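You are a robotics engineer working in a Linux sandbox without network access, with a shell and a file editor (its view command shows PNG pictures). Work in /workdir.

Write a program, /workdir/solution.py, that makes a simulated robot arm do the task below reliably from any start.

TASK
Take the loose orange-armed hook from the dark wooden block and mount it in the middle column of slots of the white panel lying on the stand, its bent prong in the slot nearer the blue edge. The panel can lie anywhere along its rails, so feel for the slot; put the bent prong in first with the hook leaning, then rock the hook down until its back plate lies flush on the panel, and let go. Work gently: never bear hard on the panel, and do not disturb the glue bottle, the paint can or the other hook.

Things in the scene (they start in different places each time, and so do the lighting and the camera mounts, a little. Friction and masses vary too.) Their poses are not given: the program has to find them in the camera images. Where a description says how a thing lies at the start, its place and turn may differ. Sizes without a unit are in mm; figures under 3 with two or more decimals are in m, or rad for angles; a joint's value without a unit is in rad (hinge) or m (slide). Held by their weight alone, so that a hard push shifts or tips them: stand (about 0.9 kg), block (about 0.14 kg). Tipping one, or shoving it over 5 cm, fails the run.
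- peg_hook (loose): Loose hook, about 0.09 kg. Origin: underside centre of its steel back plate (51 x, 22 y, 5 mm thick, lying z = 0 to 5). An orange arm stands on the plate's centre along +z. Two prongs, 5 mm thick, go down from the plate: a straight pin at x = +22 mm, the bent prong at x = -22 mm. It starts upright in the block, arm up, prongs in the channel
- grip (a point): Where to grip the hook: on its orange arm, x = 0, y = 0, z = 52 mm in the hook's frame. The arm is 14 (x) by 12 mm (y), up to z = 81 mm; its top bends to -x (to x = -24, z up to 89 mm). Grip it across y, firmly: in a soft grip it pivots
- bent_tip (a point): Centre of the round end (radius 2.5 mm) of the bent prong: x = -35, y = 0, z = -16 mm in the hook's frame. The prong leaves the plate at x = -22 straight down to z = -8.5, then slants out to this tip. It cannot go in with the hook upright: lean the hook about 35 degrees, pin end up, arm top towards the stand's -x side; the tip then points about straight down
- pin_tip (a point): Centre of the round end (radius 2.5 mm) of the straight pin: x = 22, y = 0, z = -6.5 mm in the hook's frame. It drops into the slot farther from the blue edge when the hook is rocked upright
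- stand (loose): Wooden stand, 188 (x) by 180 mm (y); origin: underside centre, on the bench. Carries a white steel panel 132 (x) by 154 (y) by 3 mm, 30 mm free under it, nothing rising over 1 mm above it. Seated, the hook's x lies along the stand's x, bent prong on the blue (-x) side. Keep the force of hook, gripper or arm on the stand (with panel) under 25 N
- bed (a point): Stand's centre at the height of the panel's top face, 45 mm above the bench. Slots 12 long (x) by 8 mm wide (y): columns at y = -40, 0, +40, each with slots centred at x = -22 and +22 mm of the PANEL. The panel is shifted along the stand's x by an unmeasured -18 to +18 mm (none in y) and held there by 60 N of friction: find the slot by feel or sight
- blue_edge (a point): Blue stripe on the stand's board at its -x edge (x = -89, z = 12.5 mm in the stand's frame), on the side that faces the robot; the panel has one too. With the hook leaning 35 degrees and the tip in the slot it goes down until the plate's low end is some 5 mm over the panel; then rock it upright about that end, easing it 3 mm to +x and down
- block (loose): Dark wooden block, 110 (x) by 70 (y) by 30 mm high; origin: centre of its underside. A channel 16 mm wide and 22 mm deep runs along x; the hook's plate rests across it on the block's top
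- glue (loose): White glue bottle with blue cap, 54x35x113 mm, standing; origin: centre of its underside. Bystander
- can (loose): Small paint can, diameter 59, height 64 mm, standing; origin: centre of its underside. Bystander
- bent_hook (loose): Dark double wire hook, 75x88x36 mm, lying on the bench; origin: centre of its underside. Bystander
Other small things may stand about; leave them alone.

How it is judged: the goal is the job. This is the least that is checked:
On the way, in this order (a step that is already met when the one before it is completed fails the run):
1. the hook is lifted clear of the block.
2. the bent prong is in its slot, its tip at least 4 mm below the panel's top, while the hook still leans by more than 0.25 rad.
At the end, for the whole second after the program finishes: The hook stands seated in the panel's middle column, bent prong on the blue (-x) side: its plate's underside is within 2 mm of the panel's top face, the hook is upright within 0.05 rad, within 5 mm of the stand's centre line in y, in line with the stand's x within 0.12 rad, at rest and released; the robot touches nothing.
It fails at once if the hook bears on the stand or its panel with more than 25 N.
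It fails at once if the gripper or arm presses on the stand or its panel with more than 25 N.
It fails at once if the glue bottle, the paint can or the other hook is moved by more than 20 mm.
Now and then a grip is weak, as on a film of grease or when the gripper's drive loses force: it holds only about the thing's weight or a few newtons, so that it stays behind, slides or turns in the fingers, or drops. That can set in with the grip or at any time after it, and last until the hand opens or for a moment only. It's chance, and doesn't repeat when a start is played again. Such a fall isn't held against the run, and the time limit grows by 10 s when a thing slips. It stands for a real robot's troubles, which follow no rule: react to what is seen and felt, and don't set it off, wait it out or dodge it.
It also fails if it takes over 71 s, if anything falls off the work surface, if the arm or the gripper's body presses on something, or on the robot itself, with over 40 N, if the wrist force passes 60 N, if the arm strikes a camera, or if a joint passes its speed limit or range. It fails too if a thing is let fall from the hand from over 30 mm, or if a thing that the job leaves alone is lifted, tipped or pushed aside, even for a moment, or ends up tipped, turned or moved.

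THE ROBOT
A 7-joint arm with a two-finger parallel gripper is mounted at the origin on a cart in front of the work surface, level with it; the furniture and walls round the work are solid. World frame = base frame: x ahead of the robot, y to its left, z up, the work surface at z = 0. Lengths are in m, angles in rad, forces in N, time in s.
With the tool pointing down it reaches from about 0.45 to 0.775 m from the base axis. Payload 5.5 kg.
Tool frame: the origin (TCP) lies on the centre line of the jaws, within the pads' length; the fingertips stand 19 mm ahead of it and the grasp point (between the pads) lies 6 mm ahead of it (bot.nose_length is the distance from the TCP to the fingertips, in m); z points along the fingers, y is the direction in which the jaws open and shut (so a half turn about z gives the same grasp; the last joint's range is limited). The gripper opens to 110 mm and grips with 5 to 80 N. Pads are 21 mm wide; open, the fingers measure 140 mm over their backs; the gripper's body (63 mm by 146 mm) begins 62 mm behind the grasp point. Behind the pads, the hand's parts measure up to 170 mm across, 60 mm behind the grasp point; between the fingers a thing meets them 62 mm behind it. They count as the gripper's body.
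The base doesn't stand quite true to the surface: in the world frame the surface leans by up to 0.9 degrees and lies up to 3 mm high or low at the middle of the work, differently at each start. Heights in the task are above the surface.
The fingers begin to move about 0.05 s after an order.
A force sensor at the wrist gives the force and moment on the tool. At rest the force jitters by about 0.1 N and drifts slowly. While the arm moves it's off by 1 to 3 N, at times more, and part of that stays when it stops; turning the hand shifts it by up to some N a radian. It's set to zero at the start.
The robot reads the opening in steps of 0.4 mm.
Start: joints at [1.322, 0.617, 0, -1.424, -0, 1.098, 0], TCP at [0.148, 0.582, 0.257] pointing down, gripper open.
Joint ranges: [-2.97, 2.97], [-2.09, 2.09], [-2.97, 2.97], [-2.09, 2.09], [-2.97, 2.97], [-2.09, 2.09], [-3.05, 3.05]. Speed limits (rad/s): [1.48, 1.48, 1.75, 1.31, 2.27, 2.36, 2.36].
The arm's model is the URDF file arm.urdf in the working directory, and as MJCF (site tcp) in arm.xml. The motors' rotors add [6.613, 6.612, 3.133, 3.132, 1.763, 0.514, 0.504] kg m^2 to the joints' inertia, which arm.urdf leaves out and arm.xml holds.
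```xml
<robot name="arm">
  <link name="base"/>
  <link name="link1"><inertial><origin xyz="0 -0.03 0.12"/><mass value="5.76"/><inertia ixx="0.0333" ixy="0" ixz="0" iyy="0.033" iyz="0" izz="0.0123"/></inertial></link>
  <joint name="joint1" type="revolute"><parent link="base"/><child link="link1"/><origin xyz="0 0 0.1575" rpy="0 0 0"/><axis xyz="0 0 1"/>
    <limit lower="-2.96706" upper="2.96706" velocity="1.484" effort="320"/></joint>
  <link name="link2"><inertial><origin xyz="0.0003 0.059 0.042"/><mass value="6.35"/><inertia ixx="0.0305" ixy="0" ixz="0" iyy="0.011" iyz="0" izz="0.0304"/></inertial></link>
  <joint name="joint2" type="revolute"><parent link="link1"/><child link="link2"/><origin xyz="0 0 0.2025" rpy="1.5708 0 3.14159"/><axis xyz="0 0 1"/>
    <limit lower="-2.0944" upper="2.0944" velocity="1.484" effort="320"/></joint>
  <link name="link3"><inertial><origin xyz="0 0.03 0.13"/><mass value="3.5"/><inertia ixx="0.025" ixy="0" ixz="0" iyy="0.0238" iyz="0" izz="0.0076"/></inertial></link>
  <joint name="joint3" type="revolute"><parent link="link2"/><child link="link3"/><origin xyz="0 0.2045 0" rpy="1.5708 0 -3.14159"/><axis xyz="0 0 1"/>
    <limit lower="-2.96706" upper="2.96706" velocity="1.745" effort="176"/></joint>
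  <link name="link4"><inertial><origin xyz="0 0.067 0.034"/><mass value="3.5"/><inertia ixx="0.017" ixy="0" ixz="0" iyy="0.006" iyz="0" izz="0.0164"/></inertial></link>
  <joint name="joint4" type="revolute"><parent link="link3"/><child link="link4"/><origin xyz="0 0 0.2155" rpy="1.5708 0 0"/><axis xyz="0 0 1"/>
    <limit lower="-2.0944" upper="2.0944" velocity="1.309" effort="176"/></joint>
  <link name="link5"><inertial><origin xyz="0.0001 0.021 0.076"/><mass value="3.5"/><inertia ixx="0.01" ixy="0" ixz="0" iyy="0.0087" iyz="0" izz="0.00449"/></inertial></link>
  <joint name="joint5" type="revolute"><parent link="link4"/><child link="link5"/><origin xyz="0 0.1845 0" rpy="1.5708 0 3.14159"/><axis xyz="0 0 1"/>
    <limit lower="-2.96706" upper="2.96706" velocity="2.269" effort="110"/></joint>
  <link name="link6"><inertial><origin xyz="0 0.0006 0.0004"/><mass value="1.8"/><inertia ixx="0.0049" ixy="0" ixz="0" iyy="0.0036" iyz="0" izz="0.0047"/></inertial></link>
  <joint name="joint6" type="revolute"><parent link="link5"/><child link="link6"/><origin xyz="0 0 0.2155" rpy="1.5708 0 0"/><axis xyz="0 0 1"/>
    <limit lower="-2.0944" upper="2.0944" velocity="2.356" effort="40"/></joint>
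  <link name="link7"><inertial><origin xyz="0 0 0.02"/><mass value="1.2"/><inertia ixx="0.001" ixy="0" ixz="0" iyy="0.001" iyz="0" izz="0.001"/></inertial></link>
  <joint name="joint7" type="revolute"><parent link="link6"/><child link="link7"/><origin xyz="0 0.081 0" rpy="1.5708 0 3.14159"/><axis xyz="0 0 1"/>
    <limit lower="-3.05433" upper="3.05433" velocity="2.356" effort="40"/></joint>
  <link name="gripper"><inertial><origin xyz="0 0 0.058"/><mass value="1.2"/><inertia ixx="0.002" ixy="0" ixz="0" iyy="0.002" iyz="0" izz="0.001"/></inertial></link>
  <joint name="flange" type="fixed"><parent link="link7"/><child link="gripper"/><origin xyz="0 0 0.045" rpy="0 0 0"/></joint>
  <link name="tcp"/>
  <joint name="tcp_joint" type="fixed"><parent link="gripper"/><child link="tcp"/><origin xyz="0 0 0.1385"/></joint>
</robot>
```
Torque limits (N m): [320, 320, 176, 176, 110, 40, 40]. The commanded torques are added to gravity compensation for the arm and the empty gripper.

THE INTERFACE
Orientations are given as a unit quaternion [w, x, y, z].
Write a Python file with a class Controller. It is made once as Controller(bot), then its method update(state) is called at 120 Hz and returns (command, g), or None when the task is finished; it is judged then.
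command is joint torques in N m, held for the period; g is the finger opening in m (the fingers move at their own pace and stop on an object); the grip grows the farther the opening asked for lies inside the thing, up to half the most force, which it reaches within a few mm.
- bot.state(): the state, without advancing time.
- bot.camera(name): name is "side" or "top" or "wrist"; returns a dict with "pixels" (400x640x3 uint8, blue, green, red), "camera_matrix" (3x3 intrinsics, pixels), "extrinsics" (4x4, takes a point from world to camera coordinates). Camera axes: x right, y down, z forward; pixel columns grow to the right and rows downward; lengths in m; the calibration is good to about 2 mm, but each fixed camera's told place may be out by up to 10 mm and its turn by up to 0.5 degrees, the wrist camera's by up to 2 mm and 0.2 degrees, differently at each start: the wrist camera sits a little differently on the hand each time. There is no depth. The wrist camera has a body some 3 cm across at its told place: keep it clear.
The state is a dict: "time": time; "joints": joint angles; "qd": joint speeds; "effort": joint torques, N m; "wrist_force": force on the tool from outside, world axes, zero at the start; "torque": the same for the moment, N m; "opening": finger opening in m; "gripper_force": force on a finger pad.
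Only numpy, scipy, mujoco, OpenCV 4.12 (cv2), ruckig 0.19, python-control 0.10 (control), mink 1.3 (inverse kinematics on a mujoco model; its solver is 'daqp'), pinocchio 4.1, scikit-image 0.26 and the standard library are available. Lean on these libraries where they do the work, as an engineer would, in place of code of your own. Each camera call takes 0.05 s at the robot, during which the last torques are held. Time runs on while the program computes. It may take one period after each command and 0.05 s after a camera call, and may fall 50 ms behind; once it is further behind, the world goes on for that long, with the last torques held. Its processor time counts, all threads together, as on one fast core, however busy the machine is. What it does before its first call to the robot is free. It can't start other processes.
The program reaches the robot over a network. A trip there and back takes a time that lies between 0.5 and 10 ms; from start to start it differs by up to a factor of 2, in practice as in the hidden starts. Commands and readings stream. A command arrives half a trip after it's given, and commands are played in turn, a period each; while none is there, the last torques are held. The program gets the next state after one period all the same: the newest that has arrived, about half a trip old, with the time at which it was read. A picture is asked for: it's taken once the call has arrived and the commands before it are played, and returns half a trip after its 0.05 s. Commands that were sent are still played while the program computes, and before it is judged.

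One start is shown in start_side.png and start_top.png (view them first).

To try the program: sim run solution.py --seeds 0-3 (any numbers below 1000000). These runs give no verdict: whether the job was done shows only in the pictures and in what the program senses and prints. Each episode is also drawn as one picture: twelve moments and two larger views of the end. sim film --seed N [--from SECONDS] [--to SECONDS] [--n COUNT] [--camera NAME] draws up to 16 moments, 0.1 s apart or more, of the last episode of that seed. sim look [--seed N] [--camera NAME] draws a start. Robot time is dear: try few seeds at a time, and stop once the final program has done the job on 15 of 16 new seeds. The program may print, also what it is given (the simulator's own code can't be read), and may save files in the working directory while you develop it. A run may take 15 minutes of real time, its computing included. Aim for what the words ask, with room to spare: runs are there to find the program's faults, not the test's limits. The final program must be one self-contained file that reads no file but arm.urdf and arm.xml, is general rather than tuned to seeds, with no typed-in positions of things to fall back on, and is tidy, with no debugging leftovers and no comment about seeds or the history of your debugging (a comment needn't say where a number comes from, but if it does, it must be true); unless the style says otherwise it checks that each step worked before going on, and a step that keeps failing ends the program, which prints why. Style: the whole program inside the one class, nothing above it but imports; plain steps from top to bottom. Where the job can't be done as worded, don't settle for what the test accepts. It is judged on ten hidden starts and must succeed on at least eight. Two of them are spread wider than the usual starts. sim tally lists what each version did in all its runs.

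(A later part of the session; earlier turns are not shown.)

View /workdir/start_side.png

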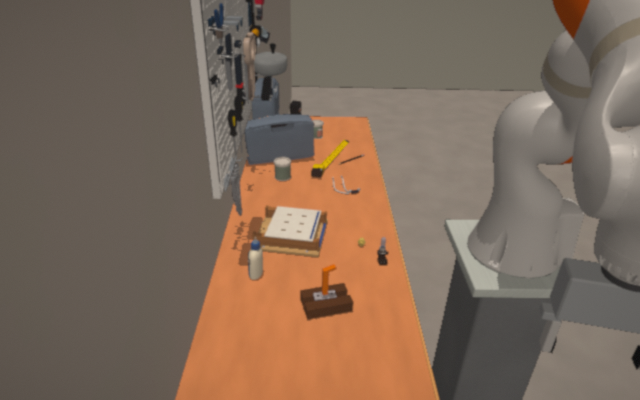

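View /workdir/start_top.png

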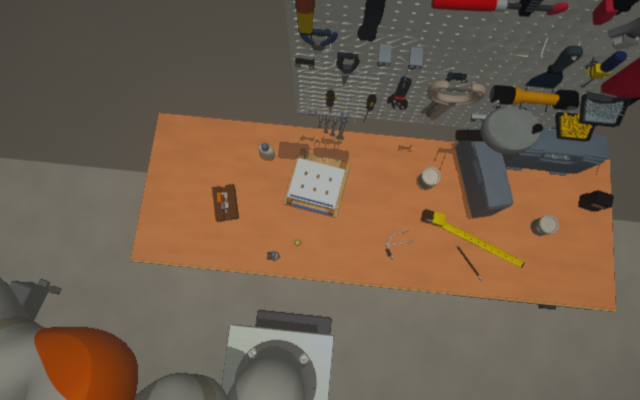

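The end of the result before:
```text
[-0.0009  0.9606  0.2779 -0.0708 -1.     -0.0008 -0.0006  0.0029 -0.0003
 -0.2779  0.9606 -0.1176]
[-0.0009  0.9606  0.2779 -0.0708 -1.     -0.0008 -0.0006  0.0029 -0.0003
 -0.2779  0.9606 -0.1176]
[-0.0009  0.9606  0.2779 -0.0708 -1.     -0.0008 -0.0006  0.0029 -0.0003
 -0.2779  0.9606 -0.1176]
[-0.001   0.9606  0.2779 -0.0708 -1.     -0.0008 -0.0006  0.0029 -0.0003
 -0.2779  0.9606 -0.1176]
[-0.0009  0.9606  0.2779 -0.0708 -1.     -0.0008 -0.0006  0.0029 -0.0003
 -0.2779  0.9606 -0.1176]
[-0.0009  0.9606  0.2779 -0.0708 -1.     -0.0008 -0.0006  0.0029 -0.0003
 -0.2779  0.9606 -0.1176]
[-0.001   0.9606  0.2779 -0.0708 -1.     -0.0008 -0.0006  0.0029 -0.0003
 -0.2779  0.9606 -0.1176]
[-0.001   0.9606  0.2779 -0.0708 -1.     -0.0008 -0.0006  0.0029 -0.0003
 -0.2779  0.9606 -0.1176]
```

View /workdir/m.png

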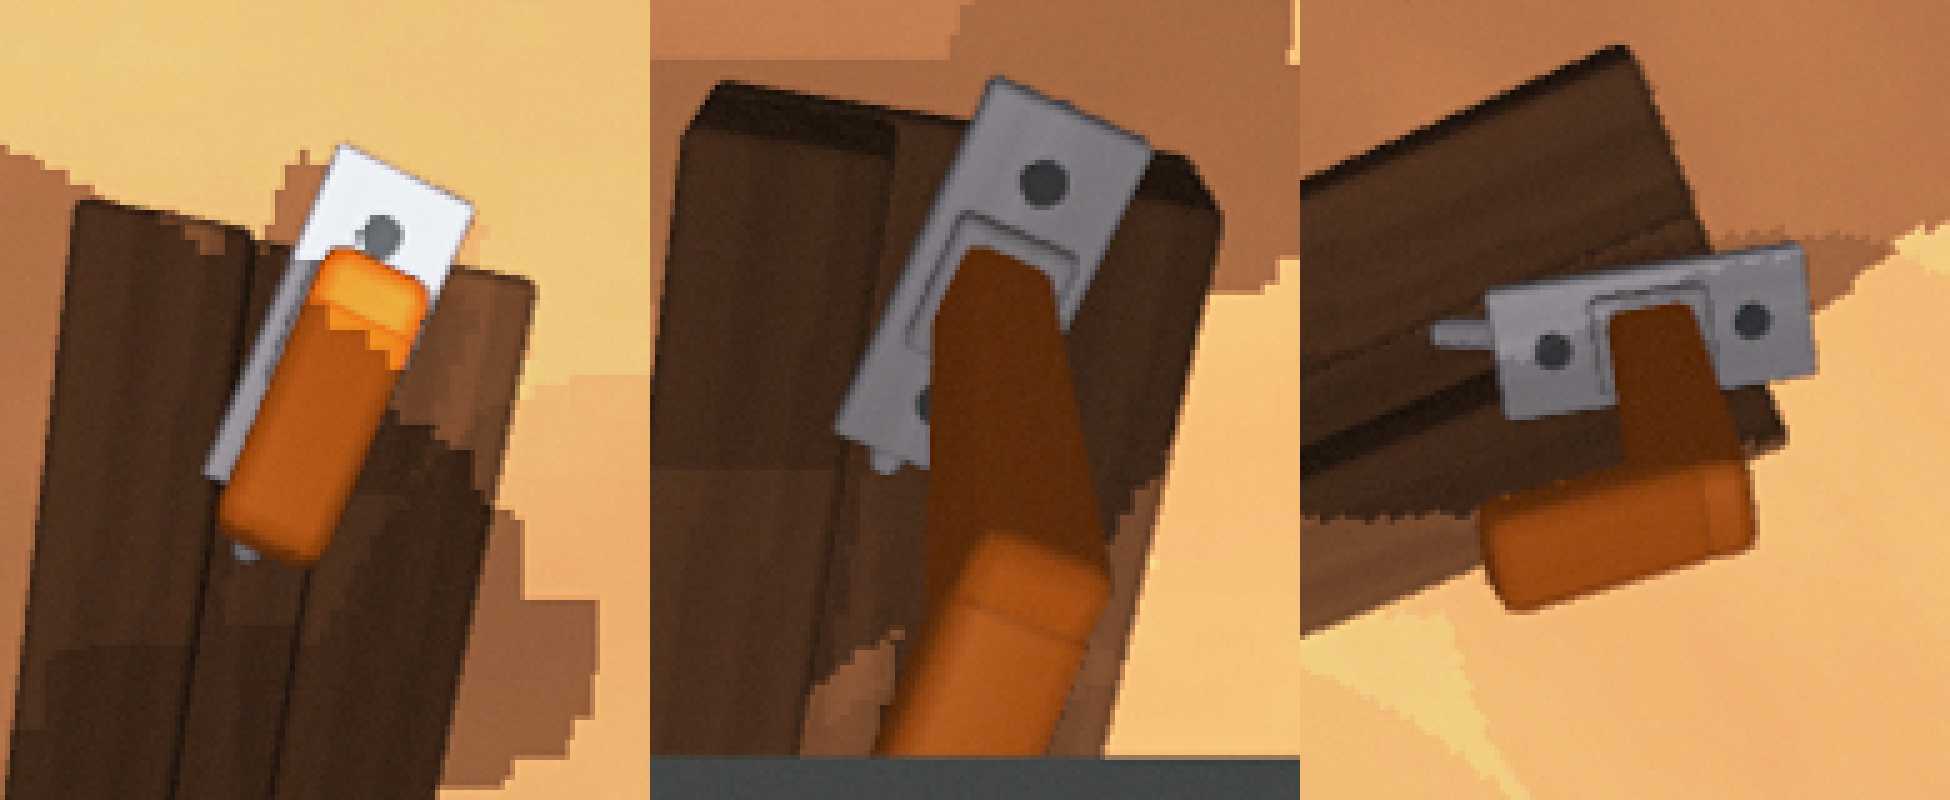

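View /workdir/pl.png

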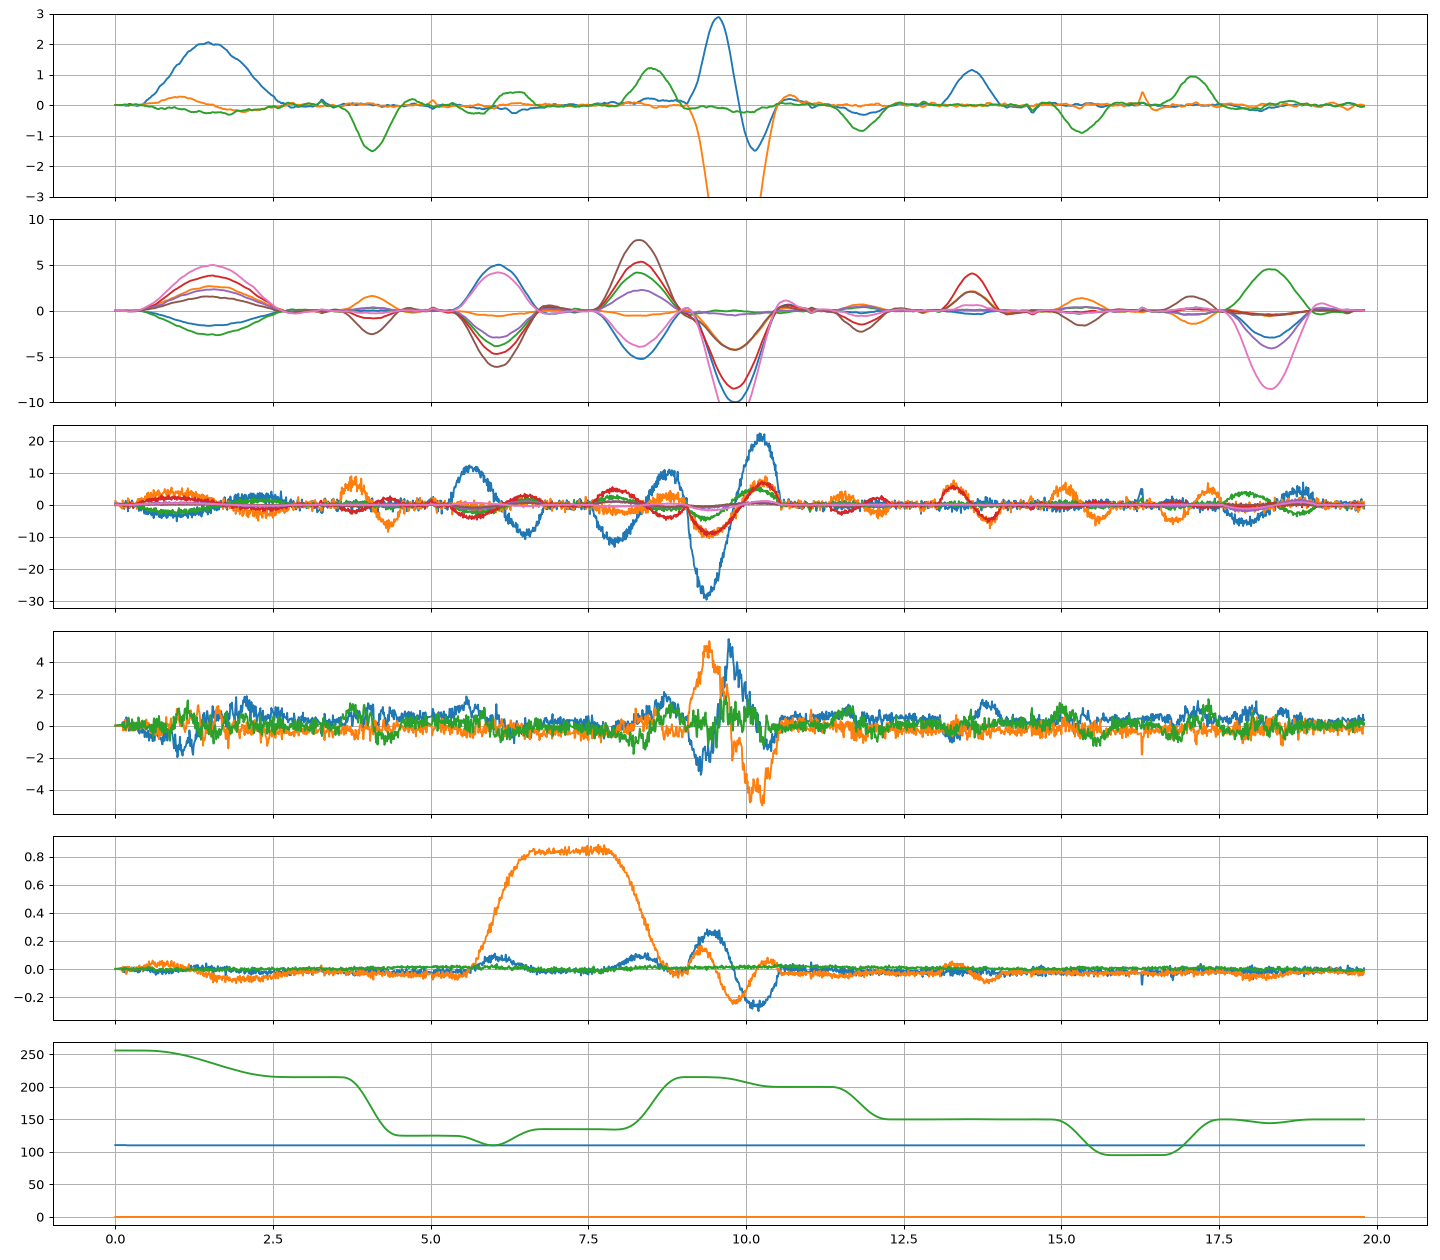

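```bash
cd /workdir; cat > f1.py <<'E'
import pickle,cv2,numpy as np,itertools
from scipy.optimize import least_squares
from scipy.ndimage import map_coordinates
from scipy.spatial.transform import Rotation as Rot
np.set_printoptions(precision=2,suppress=True,linewidth=150)
S=pickle.load(open('d/f909.pkl','rb'))['shots'][5:]
def proj(c,P):
    X=(P@c['extrinsics'][:3,:3].T+c['extrinsics'][:3,3])@c['camera_matrix'].T; return X[:,:2]/X[:,2:]
def outline(img,mask):
    cs,_=cv2.findContours(mask,cv2.RETR_EXTERNAL,cv2.CHAIN_APPROX_NONE)
    c=max(cs,key=cv2.contourArea)[:,0].astype(float)
    t=np.roll(c,-3,0)-np.roll(c,3,0); n=np.c_[-t[:,1],t[:,0]]; n/=np.linalg.norm(n,axis=1)[:,None]+1e-9
    s=np.linspace(-1.5,2.5,9); P=c[:,None]+n[:,None]*s[None,:,None]
    v=cv2.remap(img.astype('f4'),P.astype('f4'),None,cv2.INTER_LINEAR)
    g=np.linalg.norm(np.diff(v,axis=1),axis=2)**2
    return c+n*((g@(s[1:]-.25))/g.sum(1))[:,None]
def sd(uv,pts):
    h=uv[cv2.convexHull(uv.astype('f4'),returnPoints=False)[:,0]]
    e=np.roll(h,-1,0)-h; n=np.c_[e[:,1],-e[:,0]]/(np.linalg.norm(e,axis=1)[:,None]+1e-9)
    return (pts@n.T-(h*n).sum(1)).max(1)
sph=np.array([v for v in itertools.product((-1,0,1),repeat=3) if any(v)],float); sph/=np.linalg.norm(sph,axis=1)[:,None]
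def prism(xz,w,r): return (np.array([(x,y,z) for x,z in xz for y in(-w+r,w-r)])[:,None]+r*sph).reshape(-1,3)*1e-3
def parts(p):
    r,zb,zt,x1,z1,x2,z2,x3,z3,w,w2=p
    return [prism([(7-r,zb),(r-7,zb),(7-r,zt),(r-7,zt)],w,r),prism([(x1,z1),(x2,z2),(x3,z3),(0,74)],w2,r)]
O=[];Hs=[];G=[]
for c in S:
    h=cv2.cvtColor(c['pixels'],cv2.COLOR_BGR2HSV)
    m=cv2.morphologyEx(cv2.inRange(h,(5,195,45),(22,255,255)),cv2.MORPH_OPEN,np.ones((3,3)))
    o=outline(c['pixels'],m); O.append(o[o[:,1]<312])
    g=cv2.inRange(h,(0,0,40),(180,60,255)); x,y=o.mean(0).astype(int); z=np.zeros_like(g); z[max(y-85,0):min(y+50,300),x-60:x+60]=255
    g=outline(c['pixels'],g&z); dm=cv2.dilate(m,np.ones((7,7))); G.append(g[dm[g[:,1].astype(int),g[:,0].astype(int)]==0])
plate=prism([(25,.5),(-25,.5),(25,4.5),(-25,4.5)],11,.5)
def W(x,P): return Rot.from_rotvec(x[3:6]).apply(P)+x[:3]*1e-3
def cam(c,x):
    E=c['extrinsics'].copy(); E[:3,3]+=x[6:9]*1e-3; return dict(c,extrinsics=E)
p0=np.array([1.5,8,79,4,80,-22,87.5,-22.5,80,6,6])
def res(x):
    R=[]
    for c,o,g in zip(S,O,G):
        c=cam(c,x)
        R+=[np.min([sd(proj(c,W(x,P)),o) for P in parts(x[9:])],0),sd(proj(c,W(x,plate)),g)]
    return np.concatenate(R+[x[6:9]/2,(x[9:]-p0)*.3])
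x=np.r_[610,-65,30,0,0,-.4,0,0,0,p0]
for fs in(5,.4): x=least_squares(res,x,loss='soft_l1' if fs>1 else 'cauchy',f_scale=fs,x_scale='jac').x; print(x,np.median(abs(res(x))))
out=[]
for c,o,g in zip(S,O,G):
    c=cam(c,x); im=cv2.resize(c['pixels'],None,fx=5,fy=5)
    for P in parts(x[9:])+[plate]: cv2.polylines(im,[cv2.convexHull((proj(c,W(x,P))*5+2).astype('i4'))],1,(0,255,0))
    for p in proj(c,W(x,np.array([[16,0,5],[-16,0,5],[-35,0,-16]])*1e-3)): cv2.circle(im,tuple((p*5+2).astype(int)),3,(0,0,255),-1)
    for p in np.r_[o,g]: cv2.circle(im,tuple((p*5+2).astype(int)),1,(255,0,0),-1)
    u,v=(o.mean(0)*5).astype(int); out.append(im[v-450:v+250,u-220:u+180])
cv2.imwrite('m.png',np.hstack(out))
E
python f1.py
```

View /workdir/m.png

```bash
cd /workdir; cat > k.py <<'E'
import mink,mujoco,numpy as np,time
from scipy.spatial.transform import Rotation as Rot
np.set_printoptions(precision=2,suppress=True,linewidth=150)
m=mujoco.MjModel.from_xml_path('arm.xml'); C=mink.Configuration(m)
ft=mink.FrameTask('tcp','site',1,.3); pt=mink.PostureTask(m,np.array([0,0,3,0,1.5,0,0])*1e-3); pt.set_target(np.zeros(7)); lim=[mink.ConfigurationLimit(m,min_distance_from_limits=.04)]
def ik(T,q):
    C.update(q); ft.set_target(mink.SE3.from_matrix(T))
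    for i in range(30):
        v=mink.solve_ik(C,[ft,pt],1,'daqp',damping=1e-6,limits=lim); v*=min(1,.4/(abs(v).max()+1e-12)); C.integrate_inplace(v,1)
        if abs(v).max()<1e-4: break
    return C.q,np.linalg.norm(ft.compute_error(C)),i
def P(p=(0,0,0),yaw=0,lean=0):
    T=np.eye(4);T[:3,:3]=Rot.from_euler('ZY',[yaw,-lean]).as_matrix();T[:3,3]=p;return T
t=time.time();n=0
for x,y,yaw in[(.56,0,0),(.6,-.1,.3),(.62,0,-.3),(.6,.3,-.3),(.64,.36,.3)]:
  for off in(0,-.25):
    q=np.array([0,.7,0,-1.4,0,1,0.])
    for lean in np.linspace(0,.61,4):
        q,e,i=ik(P((x,y,.05),yaw)@P((-.022,0,0),0,lean)@P((.022,0,.052),0,off)@P((0,0,.006),0,np.pi),q);n+=i+1; print(x,y,yaw,off,round(lean,2),q,round(e*1e3,2),i)
print((time.time()-t)/n)
E
python k.py
```

```text
[610.77 -69.43  27.54   0.01   0.02  -0.41  -0.88  -1.17  -0.33   2.27   7.52  78.17   1.76  79.12 -20.7   85.27 -22.03  79.07   5.89   5.78] 0.23712746103416293
[611.27 -69.42  27.46   0.01   0.01  -0.41  -0.7   -0.88  -0.12   2.34   7.78  78.19   2.04  78.99 -20.39  85.56 -21.77  79.46   5.91   5.77] 0.18040736024107673
```

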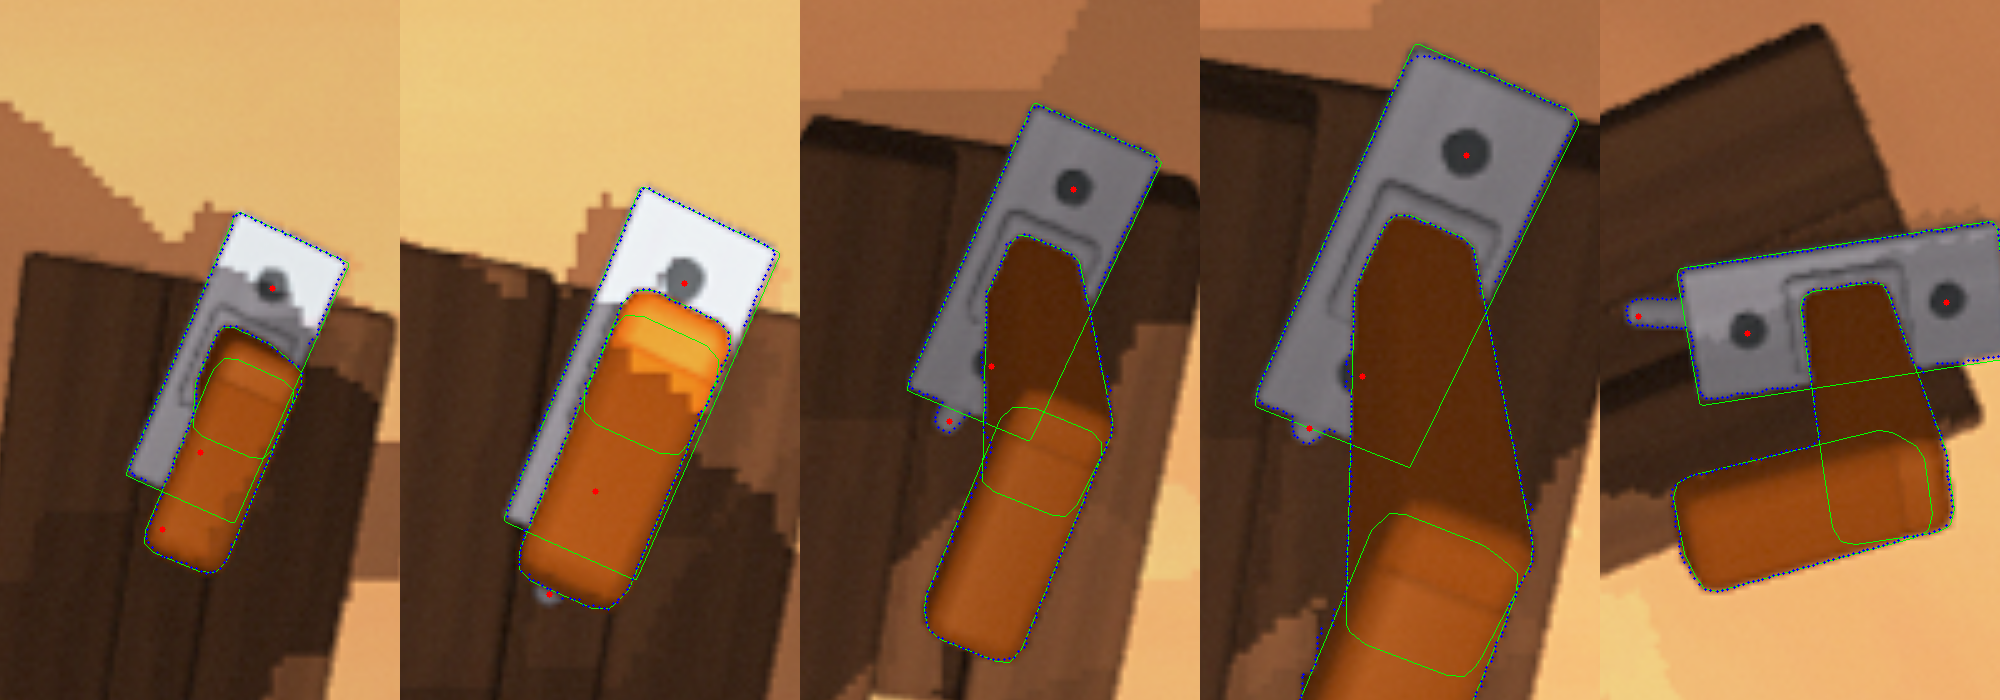

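```text
0.56 0 0 0 0.0 [ 0.    0.76 -0.   -1.64 -0.    0.75  0.  ] 0.0 3
0.56 0 0 0 0.2 [ 0.    0.66 -0.   -1.85 -0.    0.43  0.  ] 0.0 3
0.56 0 0 0 0.41 [ 0.    0.6  -0.   -2.04 -0.    0.09 -0.  ] 0.0 3
0.56 0 0 0 0.61 [ 0.    0.64 -0.   -2.05 -0.   -0.08  0.01] 90.15 6
0.56 0 0 -0.25 0.0 [ 0.    0.88 -0.   -1.4  -0.    1.11  0.  ] 0.0 3
0.56 0 0 -0.25 0.2 [ 0.    0.75 -0.   -1.63 -0.    0.8   0.  ] 0.0 2
0.56 0 0 -0.25 0.41 [ 0.    0.65 -0.   -1.84 -0.    0.49  0.  ] 0.0 3
0.56 0 0 -0.25 0.61 [ 0.    0.6  -0.   -2.04 -0.    0.15 -0.  ] 0.0 3
0.6 -0.1 0.3 0 0.0 [-0.17  0.84  0.   -1.47 -0.    0.83 -0.47] 0.0 4
0.6 -0.1 0.3 0 0.2 [-0.25  0.74  0.04 -1.67  0.14  0.55 -0.63] 0.01 5
0.6 -0.1 0.3 0 0.41 [-0.43  0.7   0.19 -1.84  0.37  0.29 -0.95] 0.04 8
0.6 -0.1 0.3 0 0.61 [-0.84  0.79  0.6  -1.98  0.01  0.   -0.8 ] 0.1 13
0.6 -0.1 0.3 -0.25 0.0 [-0.11  0.96 -0.02 -1.23 -0.09  1.17 -0.38] 0.0 4
0.6 -0.1 0.3 -0.25 0.2 [-0.16  0.83 -0.01 -1.46 -0.02  0.88 -0.45] 0.0 4
0.6 -0.1 0.3 -0.25 0.41 [-0.24  0.74  0.03 -1.67  0.1   0.6  -0.6 ] 0.0 5
0.6 -0.1 0.3 -0.25 0.61 [-0.4   0.69  0.15 -1.84  0.33  0.33 -0.89] 0.03 7
0.62 0 -0.3 0 0.0 [ 0.    0.86 -0.   -1.43  0.    0.86  0.3 ] 0.0 4
0.62 0 -0.3 0 0.2 [ 0.06  0.76 -0.03 -1.65 -0.09  0.55  0.41] 0.0 5
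0.62 0 -0.3 0 0.41 [ 0.19  0.7  -0.15 -1.84 -0.24  0.24  0.62] 0.03 6
0.62 0 -0.3 0 0.61 [ 0.46  0.73 -0.41 -2.    0.26 -0.09  0.26] 0.1 15
0.62 0 -0.3 -0.25 0.0 [-0.04  1.    0.01 -1.17  0.06  1.22  0.25] 0.0 3
0.62 0 -0.3 -0.25 0.2 [-0.    0.86  0.   -1.42  0.01  0.91  0.29] 0.0 4
0.62 0 -0.3 -0.25 0.41 [ 0.05  0.75 -0.02 -1.64 -0.07  0.6   0.39] 0.0 5
0.62 0 -0.3 -0.25 0.61 [ 0.16  0.69 -0.11 -1.84 -0.22  0.29  0.59] 0.02 6
0.6 0.3 -0.3 0 0.0 [ 0.46  0.96 -0.   -1.23  0.    0.96  0.76] 0.0 4
0.6 0.3 -0.3 0 0.2 [ 0.57  0.87 -0.05 -1.41 -0.17  0.73  0.96] 0.01 5
0.6 0.3 -0.3 0 0.41 [ 0.71  0.83 -0.14 -1.56 -0.43  0.55  1.27] 0.02 6
0.6 0.3 -0.3 0 0.61 [ 0.89  0.84 -0.27 -1.67 -0.81  0.45  1.75] 0.06 10
0.6 0.3 -0.3 -0.25 0.0 [ 0.38  1.08  0.03 -1.    0.14  1.26  0.65] 0.0 4
0.6 0.3 -0.3 -0.25 0.2 [ 0.46  0.95  0.01 -1.22  0.03  1.    0.75] 0.0 4
0.6 0.3 -0.3 -0.25 0.41 [ 0.56  0.87 -0.04 -1.41 -0.13  0.77  0.92] 0.0 5
0.6 0.3 -0.3 -0.25 0.61 [ 0.7   0.82 -0.12 -1.56 -0.37  0.58  1.22] 0.02 6
0.64 0.36 0.3 0 0.0 [ 0.51  1.1   0.   -0.92 -0.    1.11  0.21] 0.0 5
0.64 0.36 0.3 0 0.2 [ 0.54  0.96 -0.01 -1.23 -0.05  0.76  0.27] 0.0 4
0.64 0.36 0.3 0 0.41 [ 0.6   0.87 -0.06 -1.47 -0.14  0.42  0.39] 0.01 5
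0.64 0.36 0.3 0 0.61 [ 0.77  0.84 -0.26 -1.66 -0.12  0.07  0.47] 0.05 10
0.64 0.36 0.3 -0.25 0.0 [ 0.49  1.35  0.01 -0.44  0.04  1.59  0.19] 0.0 5
0.64 0.36 0.3 -0.25 0.2 [ 0.51  1.11  0.   -0.91  0.01  1.17  0.21] 0.0 4
0.64 0.36 0.3 -0.25 0.41 [ 0.54  0.96 -0.01 -1.22 -0.04  0.81  0.26] 0.0 4
0.64 0.36 0.3 -0.25 0.61 [ 0.59  0.86 -0.05 -1.47 -0.12  0.47  0.36] 0.01 5
0.0002457294464111328
```

```bash
cd /workdir; cat > solution.py <<'E'
import itertools

import cv2
import mink
import mujoco
import numpy as np
import ruckig
from scipy.interpolate import CubicSpline
from scipy.optimize import least_squares
from scipy.spatial.transform import Rotation


class Controller:
    DT = 1 / 120
    JOINT_SPEEDS = np.array([1.48, 1.48, 1.75, 1.31, 2.27, 2.36, 2.36])
    STIFF, SOFT = 22.0, 15.0
    OPEN, AJAR, SHUT = 0.11, 0.045, 0.0
    GRIP = np.array([0, 0, 0.052])
    TIP = np.array([-0.035, 0, -0.016])
    HEEL = np.array([-0.0255, 0, 0])
    LEAN = np.radians(35)
    PANEL_TOP = 0.045
    SLOTS = np.array([(x, y, -0.0015) for x in (-0.022, 0.022) for y in (-0.04, 0, 0.04)])
    CARRY_HEIGHT = 0.14

    def __init__(self, bot):
        self.bot = bot
        self.model = mujoco.MjModel.from_xml_path("arm.xml")
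        self.model.opt.gravity[:] = 0
        self.data = mujoco.MjData(self.model)
        self.arm = mink.Configuration(self.model)
        self.reach = mink.FrameTask("tcp", "site", position_cost=1.0, orientation_cost=0.3)
        self.posture = mink.PostureTask(self.model, cost=np.array([0, 0, 3, 0, 1.5, 0, 0]) * 1e-3)
        self.posture.set_target(np.zeros(7))
        self.limits = [mink.ConfigurationLimit(self.model, min_distance_from_limits=0.04)]
        self.hook_parts = [
            self.rounded_prism([(4.7, 7.8), (-4.7, 7.8), (4.7, 78.2), (-4.7, 78.2)]),
            self.rounded_prism([(2, 79), (-20.4, 85.6), (-21.8, 79.5), (0, 74)])]
        self.camera_fix = np.eye(4)
        self.q = None
        self.qd, self.qdd, self.integral = np.zeros((3, 7))
        self.force, self.force_zero = np.zeros((2, 3))
        self.bandwidth = self.STIFF
        self.coasting = False
        self.opening = self.OPEN
        self.steps = self.job()

    def update(self, state):
        self.state = state
        self.force += 0.3 * (state["wrist_force"] - self.force)
        if self.q is None:
            self.q = state["joints"].copy()
        try:
            next(self.steps)
        except StopIteration:
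            return None
        except RuntimeError as reason:
            print(f"Stopped at {state['time']:.1f} s: {reason}")
            return None
        return self.torques(), self.opening

    # ------------------------------------------------------------------ the job

    def job(self):
        top = yield from self.picture("top")
        panel = self.spot_panel(top)
        spot = self.spot_hook(top)
        panel = yield from self.measure_panel(panel)
        hook = yield from self.measure_hook(spot)
        pitch = self.choose_pitch(hook, panel)
        grasp = self.grasp_pose(pitch)
        print('pitch',pitch)
        self.opening = self.AJAR
        yield from self.move(hook @ self.pose((0, 0, 0.07)) @ grasp)
        yield from self.move(hook @ grasp, speed=0.1, stop_force=8)
        yield from self.picture()
        self.opening = self.SHUT
        yield from self.wait(0.7)
        held = np.linalg.inv(grasp)
        yield from self.picture()
        yield from self.move(self.pose((0, 0, 0.03)) @ self.tool(), speed=0.08)
        yield from self.picture()
        yield from self.move(self.pose((0, 0, self.CARRY_HEIGHT - 0.06)) @ self.tool())
        yield from self.move(panel @ self.pose((0, 0, self.CARRY_HEIGHT - self.PANEL_TOP)), held)
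        yield from self.picture()
        tip = held @ self.pose(self.TIP)
        heel = held @ self.pose(self.HEEL)
        yield from self.move(panel @ self.pose((-0.022, 0, 0.01), lean=self.LEAN), tip)
        yield from self.picture()
        self.bandwidth = self.SOFT
        print((yield from self.move(panel @ self.pose((-0.022, 0, -0.0025), lean=self.LEAN), tip, speed=0.015, stop_force=4)))
        print((yield from self.move(panel @ self.pose((-0.030, 0, 0.0045), lean=self.LEAN), heel, speed=0.02, stop_force=6)))
        yield from self.picture()
        print((yield from self.move(panel @ self.pose((-0.0255, 0, 0.002)), heel, speed=0.06, stop_force=9)))
        yield from self.picture()
        print((yield from self.move(panel @ self.pose((-0.0255, 0, -0.004)), heel, speed=0.008, stop_force=4)))
        print('seat', (np.linalg.inv(panel) @ self.tool(self.state['joints']) @ held)[:3,3]*1e3)
        yield from self.picture()
        self.opening = self.AJAR
        yield from self.wait(0.5)
        self.bandwidth = self.STIFF
        yield from self.move(self.pose((0, 0, 0.08)) @ self.tool())
        hook = yield from self.measure_hook(hook=panel)
        print('final', self.numbers(np.linalg.inv(panel) @ hook)*1e3)

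    def measure_panel(self, panel):
        views = []
        for spin, lean in ((0.7, 0), (-0.7, 0), (0, 0.3)):
            yield from self.move(self.view_pose(panel[:3, 3], spin, lean))
            view = yield from self.picture()
            views.append((view, self.find_slots(view, panel)))

        def errors(x):
            self.camera_fix = self.shift(x[6:])
            slots = self.apply(panel @ self.shift(x[:6]), self.SLOTS)
            misses = [(self.project(view, slots) - seen).ravel() / 0.2 for view, seen in views]
            return np.concatenate(misses + [x[3:5] / 0.01, x[6:9] / 0.0015, x[9:] / 0.003])

        fit = least_squares(errors, np.zeros(12), x_scale=0.01, loss="soft_l1")
        print('panel', errors(fit.x)[:36].std()*.2, fit.x*1e3)
        return panel @ self.shift(fit.x[:6])

    def measure_hook(self, spot=None, hook=None):
        if hook is not None:
            spot = self.apply(hook, self.GRIP)
        views = []
        for spin in (-0.7, 0.7):
            yield from self.move(self.view_pose(spot, spin))
            view = yield from self.picture()
            views.append((view, self.arm_outline(view, spot)))
        starts = [hook] if hook is not None else [self.pose(spot - self.GRIP, yaw) for yaw in (-.6, .6)]
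        fits = []
        for start in starts:
            fits.append(self.fit_hook(views, start))
            yield from self.settle()
        print('hook', [(f[0], self.numbers(f[1])*1e3) for f in fits])
        return min(fits, key=lambda f: f[0])[1]

    def grasp_pose(self, pitch):
        return self.pose(self.GRIP, lean=pitch) @ self.pose((0, 0, 0.006), lean=np.pi)

    def choose_pitch(self, hook, panel):
        leaning = panel @ self.pose((-0.030, 0, 0.0045), lean=self.LEAN) @ self.pose(-self.HEEL)
        for pitch in (0, -0.1, -0.2, -0.3, -0.4):
            q, miss = self.solve(leaning @ self.grasp_pose(pitch), self.q)
            if miss < 5e-4 and q[3] > -1.98 and q[5] > 0.2:
                break
        return pitch

    # ------------------------------------------------------------------- vision

    def picture(self, name="wrist"):
        yield from self.wait(0.15)
        yield from self.settle()
        view = dict(self.bot.camera(name), name=name, tool=self.tool(self.state["joints"]))
        return view

    def projection(self, view):
        fix = self.camera_fix if view["name"] == "wrist" else np.eye(4)
        return view["camera_matrix"] @ (fix @ view["extrinsics"])[:3]

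    def project(self, view, points):
        image = self.apply(self.projection(view), points)
        return image[..., :2] / image[..., 2:]

    def on_level(self, view, pixels, height):
        to_image = self.projection(view) @ [[1, 0, 0], [0, 1, 0], [0, 0, height], [0, 0, 1]]
        return cv2.perspectiveTransform(np.array(pixels, float)[None], np.linalg.inv(to_image))[0]

    def plan_view(self, view, height, cell):
        grid = np.array([[cell, 0, 0.35], [0, cell, -0.6], [0, 0, height], [0, 0, 1]])
        image = cv2.warpPerspective(view["pixels"], self.projection(view) @ grid,
                                    (round(0.5 / cell), round(1.2 / cell)),
                                    flags=cv2.WARP_INVERSE_MAP | cv2.INTER_LINEAR)
        return cv2.cvtColor(image, cv2.COLOR_BGR2HSV), grid[:3]

    def spot_panel(self, view):
        cell = 0.004
        hsv, grid = self.plan_view(view, self.PANEL_TOP, cell)
        white = np.float32(cv2.inRange(hsv, (0, 0, 70), (180, 55, 255)) > 0)
        blue = np.float32(cv2.inRange(hsv, (95, 90, 40), (130, 255, 255)) > 0)
        wood = np.float32(cv2.inRange(hsv, (0, 70, 20), (35, 255, 255)) > 0)
        v, u = np.mgrid[-32:33, -32:33] * cell
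        best = (0, None)
        for yaw in np.arange(-1.2, 1.21, 0.08):
            x, y = u * np.cos(yaw) + v * np.sin(yaw), v * np.cos(yaw) - u * np.sin(yaw)
            outside = np.maximum(abs(x) - 0.066, abs(y) - 0.077)
            stripe = (abs(x + 0.058) < 0.005) & (abs(y) < 0.06)
            rim = (outside > 0.002) & (outside < 0.016) & (x > -0.06)
            score = sum(weight * cv2.filter2D(colour, -1, np.float32(area / area.sum()))
                        for weight, colour, area in ((1, white, (outside < 0) & ~stripe), (1, wood, rim), (0.4, blue, stripe)))
            _, peak, _, place = cv2.minMaxLoc(score)
            if peak > best[0]:
                best = (peak, self.pose(grid @ [*place, 1], yaw))
        print('spot panel', best[0], self.numbers(best[1]))
        return best[1]

    def spot_hook(self, view):
        hsv, grid = self.plan_view(view, 0.11, 0.002)
        orange = cv2.GaussianBlur(np.float32(self.orange(hsv) > 0), (0, 0), 3)
        dark = cv2.blur(np.float32(hsv[..., 2] < 0.65 * np.median(hsv[..., 2])), (45, 45))
        _, peak, _, place = cv2.minMaxLoc(orange * (dark + 0.05))
        print('spot hook', peak, grid @ [*place, 1])
        return grid @ [*place, 1] - [0, 0, 0.03]

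    @staticmethod
    def orange(hsv):
        return cv2.inRange(hsv, (5, 195, 45), (22, 255, 255))

    def find_slots(self, view, panel):
        hsv = cv2.cvtColor(view["pixels"], cv2.COLOR_BGR2HSV)
        count, _, stats, centres = cv2.connectedComponentsWithStats(cv2.inRange(hsv, (0, 70, 15), (40, 255, 255)))
        centres = centres[(stats[:, 4] > 50) & (stats[:, 4] < 400)]
        seen = self.on_level(view, centres, panel[2, 3])
        expected = self.apply(panel, self.SLOTS)[:, :2]
        gaps = [np.linalg.norm(seen - (expected + anchor - expected[1])[:, None], axis=2) for anchor in seen]
        gap = min(gaps, key=lambda g: g.min(axis=1).sum())
        print('slots', gap.min(axis=1)*1e3)
        return centres[gap.argmin(axis=1)]

    def arm_outline(self, view, near):
        mask = self.orange(cv2.cvtColor(view["pixels"], cv2.COLOR_BGR2HSV))
        mask = cv2.morphologyEx(mask, cv2.MORPH_OPEN, np.ones((3, 3)))
        contours, _ = cv2.findContours(mask, cv2.RETR_EXTERNAL, cv2.CHAIN_APPROX_NONE)
        points = max(contours, key=cv2.contourArea)[:, 0].astype(float)
        along = np.roll(points, -3, axis=0) - np.roll(points, 3, axis=0)
        normals = along[:, ::-1] * [-1, 1] / (np.linalg.norm(along, axis=1, keepdims=True) + 1e-9)
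        steps = np.linspace(-1.5, 2.5, 9)
        probes = np.float32(points[:, None] + normals[:, None] * steps[:, None])
        colours = cv2.remap(np.float32(view["pixels"]), probes, None, cv2.INTER_LINEAR)
        contrast = (np.diff(colours, axis=1) ** 2).sum(axis=2) + 1e-9
        points += normals * (contrast @ (steps[1:] - 0.25) / contrast.sum(axis=1))[:, None]
        rays = np.c_[points, np.ones(len(points))] @ np.linalg.inv(self.projection(view)[:, :3] @ view["tool"][:3, :3]).T
        return points[rays[:, 0] < 0.69 * rays[:, 2]][::2]

    def outline_errors(self, view, outline, hook):
        distances = []
        for part in self.hook_parts:
            corners = self.project(view, self.apply(hook, part))
            hull = corners[cv2.convexHull(np.float32(corners), returnPoints=False)[:, 0]]
            edges = np.roll(hull, -1, axis=0) - hull
            normals = edges[:, ::-1] * [1, -1] / (np.linalg.norm(edges, axis=1, keepdims=True) + 1e-9)
            distances.append((outline @ normals.T - (hull * normals).sum(axis=1)).max(axis=1))
        return np.min(distances, axis=0)

    def fit_hook(self, views, start):
        def errors(x):
            return np.concatenate([self.outline_errors(*view, start @ self.shift(x)) for view in views])
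        x = np.zeros(6)
        for scale in (5, 0.5):
            x = least_squares(errors, x, loss="soft_l1", f_scale=scale, x_scale=[0.05] * 3 + [1] * 3, max_nfev=15, ftol=1e-3).x
        return np.mean(abs(errors(x))), start @ self.shift(x)

    @staticmethod
    def rounded_prism(profile, half_width=5.9, radius=2.3):
        ball = np.array([v for v in itertools.product((-1, 0, 1), repeat=3) if any(v)])
        ball = radius * ball / np.linalg.norm(ball, axis=1, keepdims=True)
        corners = np.array([(x, side * (half_width - radius), z) for x, z in profile for side in (-1, 1)])
        return (corners[:, None] + ball).reshape(-1, 3) / 1000

    # ------------------------------------------------------------------- motion

    def view_pose(self, target, spin, lean=0.0):
        bearing = np.arctan2(target[1], target[0])
        lean += np.clip(2 * (np.hypot(*target[:2]) - 0.7), 0, 0.3)
        return self.pose(target, bearing, lean) @ self.pose((0, 0, 0.11), spin, np.pi)

    def move(self, goal, frame=np.eye(4), speed=0.35, stop_force=None):
        yield from self.settle()
        start = self.tool() @ frame
        travel = goal[:3, 3] - start[:3, 3]
        turn = Rotation.from_matrix(goal[:3, :3] @ start[:3, :3].T).as_rotvec()
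        length = max(np.linalg.norm(travel), 0.15 * np.linalg.norm(turn), 1e-4)
        knots = np.linspace(0, 1, 4 + int(length / 0.03))
        joints = [self.q]
        for u in knots[1:]:
            waypoint = self.shift(np.r_[start[:3, 3] + u * travel, u * turn])
            waypoint[:3, :3] = waypoint[:3, :3] @ start[:3, :3]
            q, miss = self.solve(waypoint @ np.linalg.inv(frame), joints[-1])
            if miss > 0.002:
                raise RuntimeError(f"the arm cannot reach {waypoint[:3, 3].round(3)}")
            joints.append(q)
        path = CubicSpline(knots, joints)
        share = (abs(path(np.linspace(0, 1, 50), 1)) / self.JOINT_SPEEDS).max() + 1e-9
        order, timing = ruckig.InputParameter(1), ruckig.Trajectory(1)
        order.current_position, order.target_position = [0], [1]
        order.max_velocity = [min(speed / length, 0.65 / share)]
        order.max_acceleration = [min(min(0.8, 5 * speed) / length, 2 / share)]
        order.max_jerk = [8 * order.max_acceleration[0]]
        ruckig.Ruckig(1).calculate(order, timing)
        if stop_force:
            yield from self.wait(0.15)
            self.force_zero = self.force.copy()
        for t in np.arange(self.DT, timing.duration + self.DT, self.DT):
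            (u,), (rate,), (gain,) = timing.at_time(min(t, timing.duration))
            self.q, self.qd = path(u), path(u, 1) * rate
            self.qdd = path(u, 2) * rate ** 2 + path(u, 1) * gain
            yield
            if stop_force and np.linalg.norm(self.force - self.force_zero) > stop_force:
                self.qd, self.qdd = np.zeros((2, 7))
                return False
        return True

    def wait(self, seconds):
        for _ in range(round(seconds / self.DT)):
            yield

    def settle(self):
        yield from self.wait(0.08)
        self.coasting = True
        yield
        self.coasting = False

    def torques(self):
        w = self.bandwidth
        error = self.q - self.DT * self.qd - self.state["joints"]
        if w == self.STIFF:
            self.integral += 4 * w * w * error * self.DT
        damping = 0 if self.coasting else 1.6 * w * (self.qd - self.state["qd"])
        spring = 0 if self.coasting and w == self.STIFF else w * w * error
        self.data.qpos[:], self.data.qvel[:] = self.state["joints"], self.qd
        self.data.qacc[:] = self.qdd + spring + damping + self.integral
        mujoco.mj_inverse(self.model, self.data)
        return self.data.qfrc_inverse.copy()

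    def tool(self, q=None):
        self.arm.update(self.q if q is None else q)
        return self.arm.get_transform_frame_to_world("tcp", "site").as_matrix()

    def solve(self, tool, q):
        self.arm.update(q)
        self.reach.set_target(mink.SE3.from_matrix(tool))
        for _ in range(20):
            step = mink.solve_ik(self.arm, [self.reach, self.posture], 1.0, "daqp", damping=1e-6, limits=self.limits)
            size = abs(step).max()
            self.arm.integrate_inplace(step / max(1, size / 0.4), 1.0)
            if size < 1e-4:
                break
        return self.arm.q, np.linalg.norm(self.reach.compute_error(self.arm))

    # ----------------------------------------------------------------- geometry

    @staticmethod
    def pose(place=(0, 0, 0), yaw=0.0, lean=0.0):
        matrix = np.eye(4)
        matrix[:3, :3] = Rotation.from_euler("ZY", [yaw, -lean]).as_matrix()
        matrix[:3, 3] = place
        return matrix

    @staticmethod
    def shift(numbers):
        matrix = np.eye(4)
        matrix[:3, :3] = cv2.Rodrigues(np.array(numbers[3:], float))[0]
        matrix[:3, 3] = numbers[:3]
        return matrix

    @staticmethod
    def numbers(matrix):
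        return np.r_[matrix[:3, 3], Rotation.from_matrix(matrix[:3, :3]).as_rotvec()]

    @staticmethod
    def apply(matrix, points):
        return points @ matrix[:3, :3].T + matrix[:3, 3]
E
cat > harness.txt <<'E'

import pickle, zlib
Base=Controller
class Controller(Base):
    def __init__(s,bot):
        np.set_printoptions(precision=2,suppress=True,linewidth=170)
        s.log=[];s.shots=[];s.tag=None; Base.__init__(s,bot)
    def picture(s,name='wrist',*a,**k):
        v=yield from Base.picture(s,name,*a,**k)
        if s.tag is None: s.tag='%04x'%(zlib.crc32(v['extrinsics'].round(3).tobytes())&0xffff); print('tag',s.tag)
        s.shots.append(dict(v,t=s.state['time'],fix=s.camera_fix.copy())); return v
    def update(s,st):
        r=None
        try:
            r=Base.update(s,st)
            if r is not None: s.log.append(np.r_[st['time'],s.q-s.DT*s.qd,st['joints'],st['qd'],r[0],st['wrist_force'],st['torque'],st['opening'],st['gripper_force']])
        finally:
            if r is None: pickle.dump(dict(log=s.log,shots=s.shots),open(f'd/{s.tag}.pkl','wb'))
        return r
E
cat > go.sh <<'E'
cat solution.py harness.txt $2 > dev.py; sim run dev.py --seeds $1
E
python - <<'E'
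import pickle,numpy as np,cv2,solution
c=solution.Controller(None)
for v in (dict(pickle.load(open('d/p0.pkl','rb'))['top'],name='top'),pickle.load(open('d/f909.pkl','rb'))['shots'][0]):
    c.spot_panel(v);c.spot_hook(v)
print(c.on_level(v,[(320,129),(320,278),(140,200),(600,200)],0))
E
sh go.sh 1
```

```text
spot panel 1.9485067129135132 [ 0.594 -0.144  0.045  0.     0.     0.24 ]
spot hook 0.7156803607940674 [0.56  0.116 0.11 ]
spot panel 2.098518133163452 [0.614 0.276 0.045 0.    0.    0.16 ]
spot hook 0.2550325095653534 [ 0.596 -0.068  0.11 ]
[[ 0.81028491 -0.10621019]
 [ 0.3128077  -0.08643442]
 [ 0.58853068  0.49409862]
 [ 0.5251809  -0.99859859]]
seed 1: ran (33.28 s, 0.82 s of it while the program computed)
  peaks (forces smoothed over 0.04 s; joint_speed as a share of its limit): {'wrist_N': 3.57, 'joint_speed': 0.65}
  printed:
    tag 1e4f
    spot panel 1.9476712942123413 [ 0.59 -0.14  0.04  0.    0.    0.24]
    spot hook 0.7131633758544922 [0.56 0.12 0.11]
    slots [1.54 0.   1.2  2.43 1.5  1.8 ]
    slots [1.36 0.   1.64 1.97 1.53 2.06]
    slots [1.38 0.   1.39 2.15 1.51 2.25]
    panel 0.11493654463406251 [  5.36 -13.77  -1.44   1.32  10.43  31.91  -2.28   0.49   0.49  -1.43  -1.23   0.09]
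    hook [(np.float64(0.3702578494806638), array([575.87, 105.15,  29.19,   0.26,  15.01, -36.17])), (np.float64(0.3702578167547088), array([575.87, 105.15,  29.19,   0.26,  15.01, -36.17]))]
    pitch -0.1
    True
    True
    True
    False
    seat [0.38 0.21 0.51]
    hook [(np.float64(1.8085275351179708), array([ 564.34, -140.89,   45.41,  243.82,  468.01,  418.77]))]
    final [-32.67  24.9    1.48 300.65 417.64 154.36]
seed 1 drawn, picture: /workdir/pics/film_3_1.png
1 run
```

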